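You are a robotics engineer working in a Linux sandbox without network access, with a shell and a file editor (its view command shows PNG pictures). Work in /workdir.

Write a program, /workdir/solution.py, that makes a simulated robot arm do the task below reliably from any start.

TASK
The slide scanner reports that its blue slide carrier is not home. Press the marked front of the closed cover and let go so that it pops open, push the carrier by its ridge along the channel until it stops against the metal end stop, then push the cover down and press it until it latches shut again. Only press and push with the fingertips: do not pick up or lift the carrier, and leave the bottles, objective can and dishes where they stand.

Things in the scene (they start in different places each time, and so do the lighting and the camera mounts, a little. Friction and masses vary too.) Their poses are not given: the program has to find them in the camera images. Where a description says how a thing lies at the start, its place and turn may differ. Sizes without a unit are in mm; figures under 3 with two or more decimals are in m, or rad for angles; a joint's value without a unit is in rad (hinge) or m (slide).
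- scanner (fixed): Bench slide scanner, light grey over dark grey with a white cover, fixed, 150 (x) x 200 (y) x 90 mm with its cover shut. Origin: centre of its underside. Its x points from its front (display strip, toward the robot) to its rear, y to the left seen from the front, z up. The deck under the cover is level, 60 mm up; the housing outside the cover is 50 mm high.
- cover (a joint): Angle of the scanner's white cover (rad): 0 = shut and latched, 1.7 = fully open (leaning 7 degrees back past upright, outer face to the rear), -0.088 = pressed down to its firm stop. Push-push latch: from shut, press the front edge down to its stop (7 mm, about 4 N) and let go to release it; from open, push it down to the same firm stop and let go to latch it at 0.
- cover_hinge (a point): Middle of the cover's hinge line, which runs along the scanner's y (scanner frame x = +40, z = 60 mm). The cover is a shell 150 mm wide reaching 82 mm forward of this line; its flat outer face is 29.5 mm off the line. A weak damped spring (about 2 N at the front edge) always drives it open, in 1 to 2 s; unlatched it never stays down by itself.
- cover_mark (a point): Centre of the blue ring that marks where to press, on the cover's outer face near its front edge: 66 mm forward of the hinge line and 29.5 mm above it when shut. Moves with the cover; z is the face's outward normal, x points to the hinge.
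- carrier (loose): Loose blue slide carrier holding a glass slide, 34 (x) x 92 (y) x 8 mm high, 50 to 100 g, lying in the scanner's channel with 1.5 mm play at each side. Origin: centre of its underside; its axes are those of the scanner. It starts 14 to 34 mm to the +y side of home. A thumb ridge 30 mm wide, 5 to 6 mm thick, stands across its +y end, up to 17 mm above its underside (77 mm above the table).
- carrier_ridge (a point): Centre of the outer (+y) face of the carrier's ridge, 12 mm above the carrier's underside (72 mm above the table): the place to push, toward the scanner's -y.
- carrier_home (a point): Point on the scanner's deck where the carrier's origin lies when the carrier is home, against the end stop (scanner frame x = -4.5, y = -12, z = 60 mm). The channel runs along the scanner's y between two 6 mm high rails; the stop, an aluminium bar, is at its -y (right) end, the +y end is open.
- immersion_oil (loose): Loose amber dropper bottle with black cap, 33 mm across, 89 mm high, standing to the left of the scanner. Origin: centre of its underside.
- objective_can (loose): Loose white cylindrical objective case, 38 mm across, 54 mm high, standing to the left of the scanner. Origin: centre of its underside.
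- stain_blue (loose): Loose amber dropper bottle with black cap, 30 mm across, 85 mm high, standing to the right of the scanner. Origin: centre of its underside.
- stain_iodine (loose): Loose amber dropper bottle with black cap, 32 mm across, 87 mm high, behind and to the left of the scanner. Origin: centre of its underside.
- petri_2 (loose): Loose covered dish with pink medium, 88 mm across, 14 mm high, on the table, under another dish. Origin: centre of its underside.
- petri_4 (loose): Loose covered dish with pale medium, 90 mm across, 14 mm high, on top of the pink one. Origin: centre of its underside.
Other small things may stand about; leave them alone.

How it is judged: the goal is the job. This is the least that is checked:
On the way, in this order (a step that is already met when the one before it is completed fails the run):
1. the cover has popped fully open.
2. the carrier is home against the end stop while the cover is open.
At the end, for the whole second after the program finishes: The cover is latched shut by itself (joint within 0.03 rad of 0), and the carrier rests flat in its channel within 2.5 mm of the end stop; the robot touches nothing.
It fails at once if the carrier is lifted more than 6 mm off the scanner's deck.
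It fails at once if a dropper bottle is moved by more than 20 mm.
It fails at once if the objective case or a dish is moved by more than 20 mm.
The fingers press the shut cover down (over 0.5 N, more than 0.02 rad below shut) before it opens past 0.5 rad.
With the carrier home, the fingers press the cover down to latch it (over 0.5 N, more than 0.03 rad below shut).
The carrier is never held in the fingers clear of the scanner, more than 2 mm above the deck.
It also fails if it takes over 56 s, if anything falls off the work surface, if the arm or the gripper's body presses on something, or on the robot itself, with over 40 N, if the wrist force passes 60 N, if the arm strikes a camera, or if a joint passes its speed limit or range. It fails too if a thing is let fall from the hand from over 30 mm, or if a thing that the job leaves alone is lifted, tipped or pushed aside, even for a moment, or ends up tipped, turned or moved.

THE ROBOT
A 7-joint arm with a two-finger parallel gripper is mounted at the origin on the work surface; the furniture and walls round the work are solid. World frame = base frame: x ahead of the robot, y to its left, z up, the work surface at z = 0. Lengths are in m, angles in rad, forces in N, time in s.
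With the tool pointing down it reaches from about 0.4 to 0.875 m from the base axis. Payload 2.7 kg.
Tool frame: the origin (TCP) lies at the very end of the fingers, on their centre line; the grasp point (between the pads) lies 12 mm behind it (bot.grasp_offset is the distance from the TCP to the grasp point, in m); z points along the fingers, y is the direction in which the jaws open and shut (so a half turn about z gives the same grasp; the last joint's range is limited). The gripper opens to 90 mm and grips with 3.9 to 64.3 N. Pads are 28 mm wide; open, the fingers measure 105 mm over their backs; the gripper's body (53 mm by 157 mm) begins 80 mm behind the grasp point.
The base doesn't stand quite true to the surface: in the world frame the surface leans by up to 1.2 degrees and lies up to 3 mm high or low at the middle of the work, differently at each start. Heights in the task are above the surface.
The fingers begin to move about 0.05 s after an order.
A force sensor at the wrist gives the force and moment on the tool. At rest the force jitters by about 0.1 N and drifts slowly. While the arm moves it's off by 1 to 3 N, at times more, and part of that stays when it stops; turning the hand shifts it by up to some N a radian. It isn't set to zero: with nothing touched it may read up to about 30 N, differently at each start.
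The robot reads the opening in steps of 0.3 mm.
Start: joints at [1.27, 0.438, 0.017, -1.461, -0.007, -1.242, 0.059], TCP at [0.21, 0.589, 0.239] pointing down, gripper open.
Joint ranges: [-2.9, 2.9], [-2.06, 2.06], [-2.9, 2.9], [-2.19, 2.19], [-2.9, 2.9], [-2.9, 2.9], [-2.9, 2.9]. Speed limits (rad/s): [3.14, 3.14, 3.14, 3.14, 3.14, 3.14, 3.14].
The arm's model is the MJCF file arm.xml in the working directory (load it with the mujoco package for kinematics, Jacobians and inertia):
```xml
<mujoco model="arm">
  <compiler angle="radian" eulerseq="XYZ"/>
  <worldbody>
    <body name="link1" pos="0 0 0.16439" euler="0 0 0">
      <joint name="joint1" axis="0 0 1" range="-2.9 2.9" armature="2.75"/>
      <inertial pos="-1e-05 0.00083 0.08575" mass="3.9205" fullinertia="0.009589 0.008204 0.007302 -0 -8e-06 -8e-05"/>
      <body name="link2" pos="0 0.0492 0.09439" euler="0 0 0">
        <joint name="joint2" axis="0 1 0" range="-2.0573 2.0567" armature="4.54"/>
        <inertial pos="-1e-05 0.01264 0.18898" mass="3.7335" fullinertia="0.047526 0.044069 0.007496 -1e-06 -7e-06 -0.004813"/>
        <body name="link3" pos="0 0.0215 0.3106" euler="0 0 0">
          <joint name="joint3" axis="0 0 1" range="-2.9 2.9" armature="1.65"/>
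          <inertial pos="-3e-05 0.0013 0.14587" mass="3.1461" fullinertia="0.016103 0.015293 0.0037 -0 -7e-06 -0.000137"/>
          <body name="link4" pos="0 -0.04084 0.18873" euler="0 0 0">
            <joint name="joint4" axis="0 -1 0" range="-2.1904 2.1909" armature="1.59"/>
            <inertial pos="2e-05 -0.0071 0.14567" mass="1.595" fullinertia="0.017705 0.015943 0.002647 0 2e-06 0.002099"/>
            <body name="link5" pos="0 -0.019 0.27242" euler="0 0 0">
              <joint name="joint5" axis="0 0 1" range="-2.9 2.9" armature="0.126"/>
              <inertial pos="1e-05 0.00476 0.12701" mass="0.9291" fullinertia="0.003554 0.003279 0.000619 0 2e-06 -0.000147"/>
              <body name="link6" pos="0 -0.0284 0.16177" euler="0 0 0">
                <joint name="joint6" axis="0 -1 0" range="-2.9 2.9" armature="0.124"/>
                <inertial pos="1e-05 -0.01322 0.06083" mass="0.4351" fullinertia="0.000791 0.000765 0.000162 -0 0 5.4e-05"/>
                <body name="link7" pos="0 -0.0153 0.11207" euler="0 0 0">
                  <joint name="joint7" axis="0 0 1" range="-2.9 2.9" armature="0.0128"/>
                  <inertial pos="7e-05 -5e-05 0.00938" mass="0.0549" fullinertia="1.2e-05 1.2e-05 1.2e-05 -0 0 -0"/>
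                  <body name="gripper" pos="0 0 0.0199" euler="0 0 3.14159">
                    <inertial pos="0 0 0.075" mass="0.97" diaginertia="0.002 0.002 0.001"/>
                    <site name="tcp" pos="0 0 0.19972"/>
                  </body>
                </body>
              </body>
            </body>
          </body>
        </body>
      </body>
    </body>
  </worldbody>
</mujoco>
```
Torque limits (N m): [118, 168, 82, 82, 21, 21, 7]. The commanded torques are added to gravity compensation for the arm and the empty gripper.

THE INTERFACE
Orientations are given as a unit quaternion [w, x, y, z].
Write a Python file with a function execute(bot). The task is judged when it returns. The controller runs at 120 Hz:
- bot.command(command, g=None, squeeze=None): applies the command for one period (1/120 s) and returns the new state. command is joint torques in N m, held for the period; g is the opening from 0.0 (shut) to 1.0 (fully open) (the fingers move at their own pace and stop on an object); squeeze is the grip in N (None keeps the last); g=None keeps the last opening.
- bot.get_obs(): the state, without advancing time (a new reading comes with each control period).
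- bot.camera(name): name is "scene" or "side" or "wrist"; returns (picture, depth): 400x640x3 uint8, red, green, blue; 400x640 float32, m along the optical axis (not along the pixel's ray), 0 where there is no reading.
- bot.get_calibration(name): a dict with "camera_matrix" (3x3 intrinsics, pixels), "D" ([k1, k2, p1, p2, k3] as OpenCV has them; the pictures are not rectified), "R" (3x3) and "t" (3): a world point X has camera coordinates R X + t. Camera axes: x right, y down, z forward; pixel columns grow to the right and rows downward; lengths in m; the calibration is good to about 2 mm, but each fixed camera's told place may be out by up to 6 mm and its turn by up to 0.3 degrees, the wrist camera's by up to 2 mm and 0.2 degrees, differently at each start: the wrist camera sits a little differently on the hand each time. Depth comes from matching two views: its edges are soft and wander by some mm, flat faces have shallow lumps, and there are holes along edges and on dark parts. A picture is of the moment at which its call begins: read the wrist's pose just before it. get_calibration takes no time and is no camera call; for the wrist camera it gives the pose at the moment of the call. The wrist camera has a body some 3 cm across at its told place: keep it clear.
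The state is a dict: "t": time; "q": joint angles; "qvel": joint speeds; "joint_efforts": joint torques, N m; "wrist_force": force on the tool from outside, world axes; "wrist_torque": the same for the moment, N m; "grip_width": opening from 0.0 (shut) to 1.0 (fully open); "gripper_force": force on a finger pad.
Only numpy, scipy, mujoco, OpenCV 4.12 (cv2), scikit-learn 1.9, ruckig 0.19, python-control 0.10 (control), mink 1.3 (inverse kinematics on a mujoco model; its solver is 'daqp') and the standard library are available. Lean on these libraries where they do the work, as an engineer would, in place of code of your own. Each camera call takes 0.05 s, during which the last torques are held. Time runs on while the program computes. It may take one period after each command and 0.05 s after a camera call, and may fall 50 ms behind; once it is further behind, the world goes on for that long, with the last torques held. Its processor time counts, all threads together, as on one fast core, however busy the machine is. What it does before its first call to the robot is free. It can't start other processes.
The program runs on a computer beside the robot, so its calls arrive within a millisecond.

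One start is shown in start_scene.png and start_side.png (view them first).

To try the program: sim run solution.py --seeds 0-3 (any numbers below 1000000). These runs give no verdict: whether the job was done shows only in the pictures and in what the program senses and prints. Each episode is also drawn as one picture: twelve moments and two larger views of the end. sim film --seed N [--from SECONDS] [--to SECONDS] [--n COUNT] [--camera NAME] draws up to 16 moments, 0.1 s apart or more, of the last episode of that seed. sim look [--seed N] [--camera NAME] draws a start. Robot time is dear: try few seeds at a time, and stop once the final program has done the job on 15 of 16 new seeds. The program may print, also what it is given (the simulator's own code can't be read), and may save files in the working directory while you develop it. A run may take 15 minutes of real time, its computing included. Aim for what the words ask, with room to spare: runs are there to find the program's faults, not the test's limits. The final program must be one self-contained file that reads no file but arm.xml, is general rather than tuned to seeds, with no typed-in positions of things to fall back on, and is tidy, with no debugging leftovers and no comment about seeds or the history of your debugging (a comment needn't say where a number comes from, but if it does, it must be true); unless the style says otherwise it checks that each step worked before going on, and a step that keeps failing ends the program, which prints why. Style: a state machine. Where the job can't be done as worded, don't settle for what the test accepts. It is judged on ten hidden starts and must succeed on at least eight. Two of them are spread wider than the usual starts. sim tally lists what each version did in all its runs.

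```bash
cd /workdir; ls -la; cat arm.xml | head -5; sim --help; sim run --help; sim look --help; sim film --help; nproc
```

View /workdir/start_scene.png

View /workdir/start_side.png

```text
total 752
drwxr-xr-x  3 agent agent   4096 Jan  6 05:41 .
drwxr-xr-x 23 root  root    4096 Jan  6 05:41 ..
-rw-r--r--  1 agent agent   2395 Jan  1  1970 arm.xml
drwxr-xr-x  2 agent agent   4096 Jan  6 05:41 pics
-rw-r--r--  1 agent agent 437922 Jan  1  1970 start_scene.png
-rw-r--r--  1 agent agent 312387 Jan  1  1970 start_side.png
<mujoco model="arm">
  <compiler angle="radian" eulerseq="XYZ"/>
  <worldbody>
    <body name="link1" pos="0 0 0.16439" euler="0 0 0">
      <joint name="joint1" axis="0 0 1" range="-2.9 2.9" armature="2.75"/>
usage: sim [-h] {run,look,film,tally} ...

positional arguments:
  {run,look,film,tally}

options:
  -h, --help            show this help message and exit
usage: sim run [-h] [--seeds SEEDS] [--film] program

positional arguments:
  program

options:
  -h, --help     show this help message and exit
  --seeds SEEDS
  --film
usage: sim look [-h] [--seed SEED] [--camera CAMERA]

options:
  -h, --help       show this help message and exit
  --seed SEED
  --camera CAMERA
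usage: sim film [-h] [--seed SEED] [--from START] [--to STOP] [--n N]
                [--camera CAMERA]

options:
  -h, --help       show this help message and exit
  --seed SEED
  --from START
  --to STOP
  --n N
  --camera CAMERA
4
```

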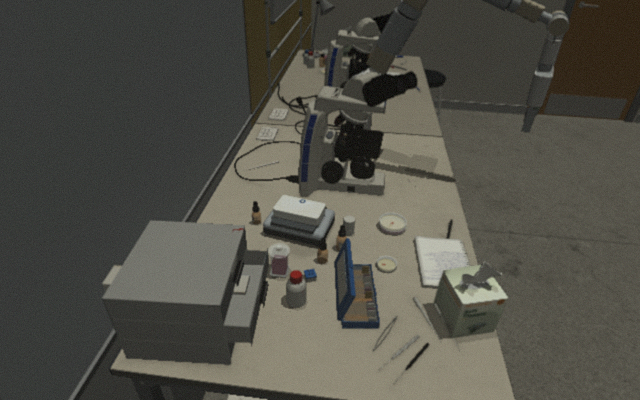

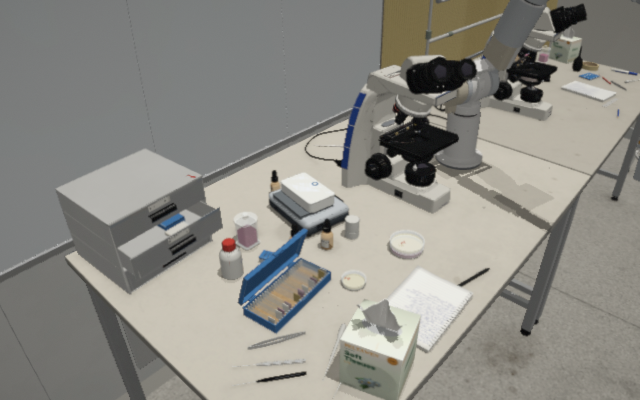

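```bash
cd /workdir; mkdir -p dev; cat > dev/grab.py <<'E'
import numpy as np, pickle, time
def execute(bot):
    d={'obs':bot.get_obs()}
    for n in ('scene','side','wrist'):
        c=bot.get_calibration(n); im,dp=bot.camera(n); d[n]=(im,dp,c)
        print(n,c, -np.array(c['R']).T@np.array(c['t']))
    print(d['obs'],bot.get_obs(),bot.grasp_offset)
    pickle.dump(d,open('dev/start_%d.pkl'%time.time(),'wb'))
E
sim run dev/grab.py --seeds 0-1; ls dev pics; sim look --seed 2 --camera side; sim look --seed 3 --camera side;sim look --seed 0 --camera wrist; sim tally
```

```text
seed 0: ran (1.45 s)
  peaks (forces smoothed over 0.04 s; joint_speed as a share of its limit): {'wrist_N': 0.13, 'joint_speed': 0.0}
  printed:
    scene {'camera_matrix': array([[417.55803857,   0.        , 317.42478489],
           [  0.        , 417.55803857, 205.62356243],
           [  0.        ,   0.        ,   1.        ]]), 'D': array([-0.02318088,  0.        ,  0.        ,  0.        ,  0.        ]), 'R': array([[-0.09816553,  0.99515406, -0.00564997],
           [ 0.562955  ,  0.0508484 , -0.82492188],
           [-0.82063707, -0.08415958, -0.56521852]]), 't': array([ 0.16853198, -0.24310905,  1.80475646])} [ 1.63445354 -0.00346604  0.820488  ]
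    side {'camera_matrix': array([[491.6427481 ,   0.        , 321.95519883],
           [  0.        , 491.6427481 , 195.32039358],
           [  0.        ,   0.        ,   1.        ]]), 'D': array([-0.10760481,  0.        ,  0.        ,  0.        ,  0.        ]), 'R': array([[-0.67742304,  0.7355914 , -0.00182246],
           [ 0.39971233,  0.36602216, -0.84039148],
           [-0.61751768, -0.57002901, -0.54197679]]), 't': array([ 0.4801167 , -0.11621108,  1.66015976])} [1.39687112 0.63570534 0.80298026]
    wrist {'camera_matrix': array([[323.56728744,   0.        , 319.40656607],
           [  0.        , 323.56728744, 198.91930882],
           [  0.        ,   0.        ,   1.        ]]), 'D': array([-0.05047266,  0.        ,  0.        ,  0.        ,  0.        ]), 'R': array([[ 9.41728481e-01, -3.36373551e-01,  5.50388441e-04],
           [-3.24979310e-01, -9.09403876e-01,  2.59563170e-01],
           [-8.68096597e-02, -2.44616894e-01, -9.65725975e-01]]), 't': array([-0.01023184,  0.56965853,  0.58633259])} [0.24566219 0.65803481 0.41837987]
    {'t': 0.0, 'q': array([ 1.27008915,  0.43929413,  0.01657754, -1.46224651, -0.00727369,
           -1.24181402,  0.0585161 ]), 'qvel': array([-2.95519849e-03, -1.22533303e-03, -2.43595061e-03, -9.63012255e-05,
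            1.38632471e-03,  4.52460975e-03,  4.45966191e-04]), 'joint_efforts': array([-1.32635960e-01, -2.89057963e+01, -1.10787041e+00,  1.13250960e+01,
           -5.55900339e-01, -2.82417826e-02,  6.42031678e-02]), 'wrist_force': array([  4.85952741,   9.3173836 , -15.60517355]), 'wrist_torque': array([ 0.22830702, -0.29050508, -0.10464295]), 'gripper_force': 0.0, 'grip_width': 0.99875} {'t': 0.15, 'q': array([ 1.27009844,  0.43927117,  0.01656774, -1.46225121, -0.0072755 ,
           -1.24180213,  0.05850658]), 'qvel': array([-9.92654842e-04,  2.62630082e-05, -6.38664427e-04, -7.11357426e-04,
            3.20671784e-03,  1.55523799e-03,  9.49054585e-04]), 'joint_efforts': array([-4.70553211e-02, -2.89228250e+01, -1.11788220e+00,  1.14028374e+01,
           -5.75323760e-01, -3.54544138e-02, -4.95912374e-04]), 'wrist_force': array([  4.84279299,   9.41919057, -15.51081054]), 'wrist_torque': array([ 0.23293928, -0.29175339, -0.09631462]), 'gripper_force': 0.0, 'grip_width': 0.99875} 0.0115
seed 1: ran (1.45 s)
  peaks (forces smoothed over 0.04 s; joint_speed as a share of its limit): {'wrist_N': 0.11, 'joint_speed': 0.0}
  printed:
    scene {'camera_matrix': array([[417.55803857,   0.        , 317.42478489],
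           [  0.        , 417.55803857, 205.62356243],
           [  0.        ,   0.        ,   1.        ]]), 'D': array([-0.02318088,  0.        ,  0.        ,  0.        ,  0.        ]), 'R': array([[-0.10992786,  0.99393654,  0.00245533],
           [ 0.56681471,  0.0647177 , -0.8212994 ],
           [-0.81647839, -0.08889197, -0.57049212]]), 't': array([ 0.15613853, -0.28618259,  1.81804091])} [1.66376758 0.02493853 0.80175306]
    side {'camera_matrix': array([[491.6427481 ,   0.        , 321.95519883],
           [  0.        , 491.6427481 , 195.32039358],
           [  0.        ,   0.        ,   1.        ]]), 'D': array([-0.10760481,  0.        ,  0.        ,  0.        ,  0.        ]), 'R': array([[-0.67459333,  0.73818566,  0.00240142],
           [ 0.39516829,  0.36386972, -0.84346953],
           [-0.62351091, -0.56804996, -0.53717166]]), 't': array([ 0.48093032, -0.12536154,  1.68978149])} [1.4275685  0.65047971 0.80080916]
    wrist {'camera_matrix': array([[323.56728744,   0.        , 319.40656607],
           [  0.        , 323.56728744, 198.91930882],
           [  0.        ,   0.        ,   1.        ]]), 'D': array([-0.05047266,  0.        ,  0.        ,  0.        ,  0.        ]), 'R': array([[ 9.41736072e-01, -3.36352311e-01,  5.40873068e-04],
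           [-3.24956704e-01, -9.09412692e-01,  2.59560583e-01],
           [-8.68119251e-02, -2.44613324e-01, -9.65726675e-01]]), 't': array([-0.01022837,  0.56965359,  0.58633832])} [0.24564633 0.65803603 0.41838847]
    {'t': 0.0, 'q': array([ 1.27011811,  0.43928828,  0.01656975, -1.46225849, -0.00726425,
           -1.24179703,  0.05849595]), 'qvel': array([-0.00252582, -0.00013507,  0.00316505,  0.00244266,  0.00175581,
            0.00229766,  0.00128859]), 'joint_efforts': array([ -0.54315554, -28.33467201,  -1.19202007,  11.50131188,
            -0.52251624,   0.03490292,   0.06302825]), 'wrist_force': array([ 1.38126113, -8.89866719, -4.02444034]), 'wrist_torque': array([-0.09568418,  0.0229507 , -0.10347599]), 'gripper_force': 0.0, 'grip_width': 0.99875} {'t': 0.15, 'q': array([ 1.27011977,  0.43926662,  0.01656937, -1.46222127, -0.0072384 ,
           -1.24178913,  0.05850245]), 'qvel': array([ 0.00101638,  0.00278795,  0.00201451, -0.00046936,  0.0006955 ,
            0.00154493,  0.00059588]), 'joint_efforts': array([ -0.49058483, -28.58596083,  -1.23689604,  11.39387922,
            -0.5035763 ,   0.03363285,   0.05330281]), 'wrist_force': array([ 1.33070985, -8.81237957, -3.8790915 ]), 'wrist_torque': array([-0.10044512,  0.02800686, -0.10916588]), 'gripper_force': 0.0, 'grip_width': 0.99875} 0.0115
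2 run
dev:
grab.py
start_1799214787.pkl

pics:
picture: /workdir/pics/look_1.png
picture: /workdir/pics/look_2.png
picture: /workdir/pics/look_3.png
version 1, dev/grab.py: 2 runs, on seeds 0-1; peak wrist force 0 N, highest fall 0 mm, largest shift of a thing to be left alone 0 mm
The program as it stands hasn't run.
```

View /workdir/pics/look_1.png

View /workdir/pics/look_2.png

View /workdir/pics/look_3.png

```bash
cd /workdir; python -c "import matplotlib; print('mpl')"; cat > dev/u.py <<'E'
import numpy as np, cv2, pickle, glob
def cloud(im,dp,c):
    h,w=dp.shape; uv=np.stack(np.meshgrid(np.arange(w),np.arange(h)),-1).reshape(-1,1,2).astype(np.float32)
    r=cv2.undistortPoints(uv,c['camera_matrix'],c['D']).reshape(h,w,2)
    P=np.dstack([r*dp[...,None],dp]); return (P-c['t'])@c['R']
def top(views,x0,x1,y0,y1,res,zmax=0.5):
    H,W=int((x1-x0)/res),int((y1-y0)/res); Z=np.full((H,W),-1.);C=np.zeros((H,W,3),np.uint8)
    P=np.concatenate([cloud(*v)[v[1]>0] for v in views]); c=np.concatenate([v[0][v[1]>0] for v in views])
    i=((x1-P[:,0])/res).astype(int); j=((y1-P[:,1])/res).astype(int)
    k=(i>=0)&(i<H)&(j>=0)&(j<W)&(P[:,2]>-.05)&(P[:,2]<zmax+.1); o=np.argsort(P[k,2])
    Z[i[k][o],j[k][o]]=P[k,2][o]; C[i[k][o],j[k][o]]=c[k][o]
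    z=cv2.applyColorMap(np.clip(Z/zmax*255,0,255).astype(np.uint8),cv2.COLORMAP_TURBO); z[Z<-.5]=0
    return np.hstack([C[...,::-1],z])
E
cd dev; python -c "
from u import *
d=pickle.load(open(glob.glob('start*.pkl')[0],'rb'))
t=top([d['scene'],d['side']],-.2,1.2,-.7,.5,.004)
t=cv2.resize(t,None,fx=2.5,fy=2.5,interpolation=cv2.INTER_NEAREST)
for x in np.arange(0,1.2,.2): cv2.putText(t,'x%.1f'%x,(750,int((1.2-x)/.0016)),0,.5,(255,255,255))
for y in np.arange(-.6,.5,.2): cv2.putText(t,'|%.1f'%y,(750+int((.5-y)/.0016),15),0,.5,(255,255,255))
cv2.imwrite('top.png',t)"
```

View /workdir/dev/top.png

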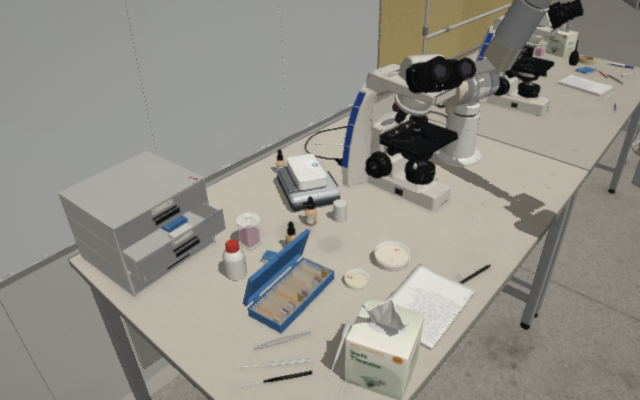

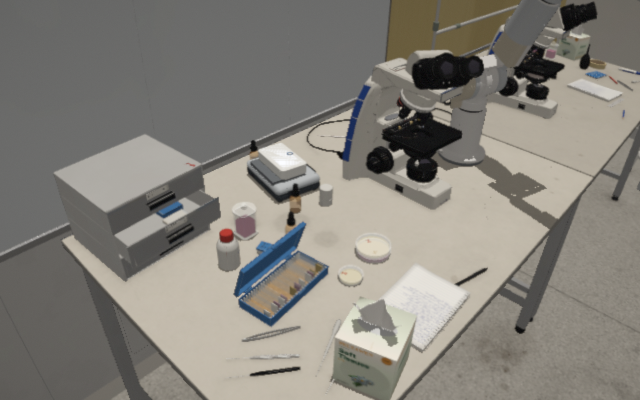

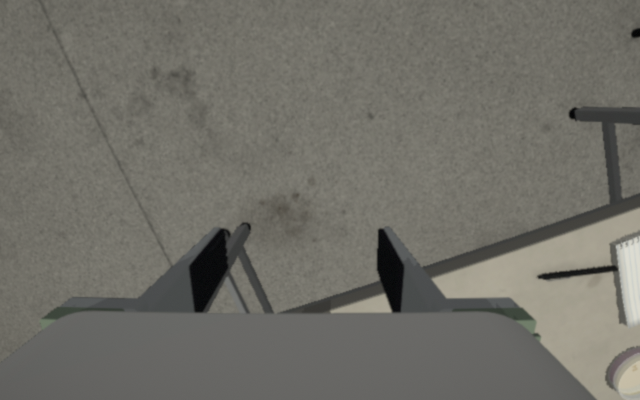

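```text
mpl
```

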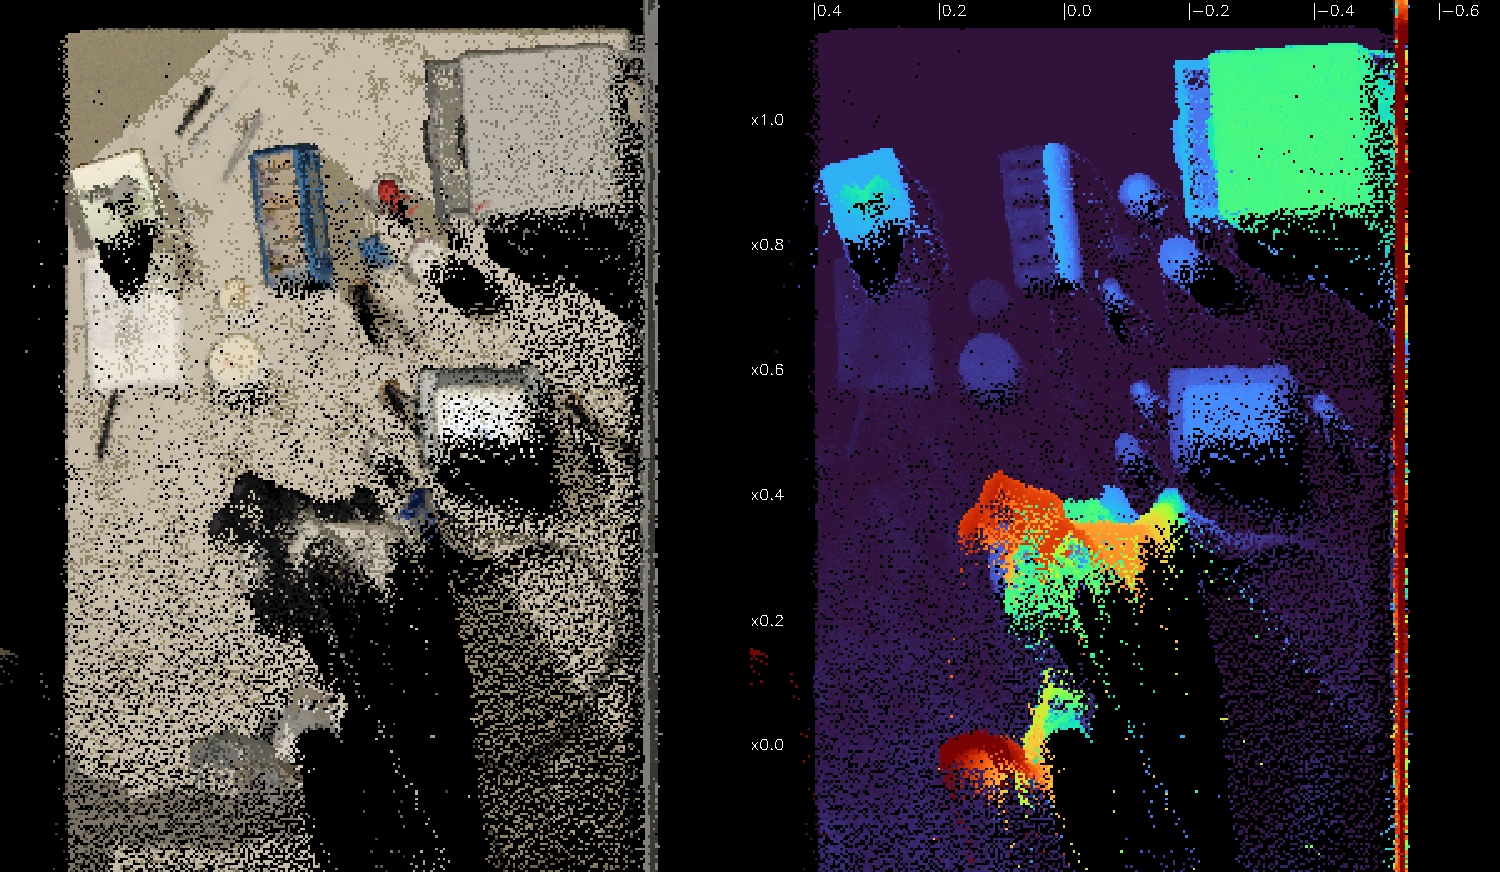

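```bash
cd /workdir; for s in 4 5 6 7 8 9 10 11 12 13 14 15; do sim look --seed $s --camera scene; done >/dev/null; python -c "
import cv2,numpy as np
I=[cv2.resize(cv2.imread('pics/look_%d.png'%i)[150:290,210:400],None,fx=2.2,fy=2.2,interpolation=cv2.INTER_CUBIC) for i in range(4,16)]
cv2.imwrite('dev/m.png',np.vstack([np.hstack(I[i:i+4]) for i in (0,4,8)]))"
```

View /workdir/dev/m.png

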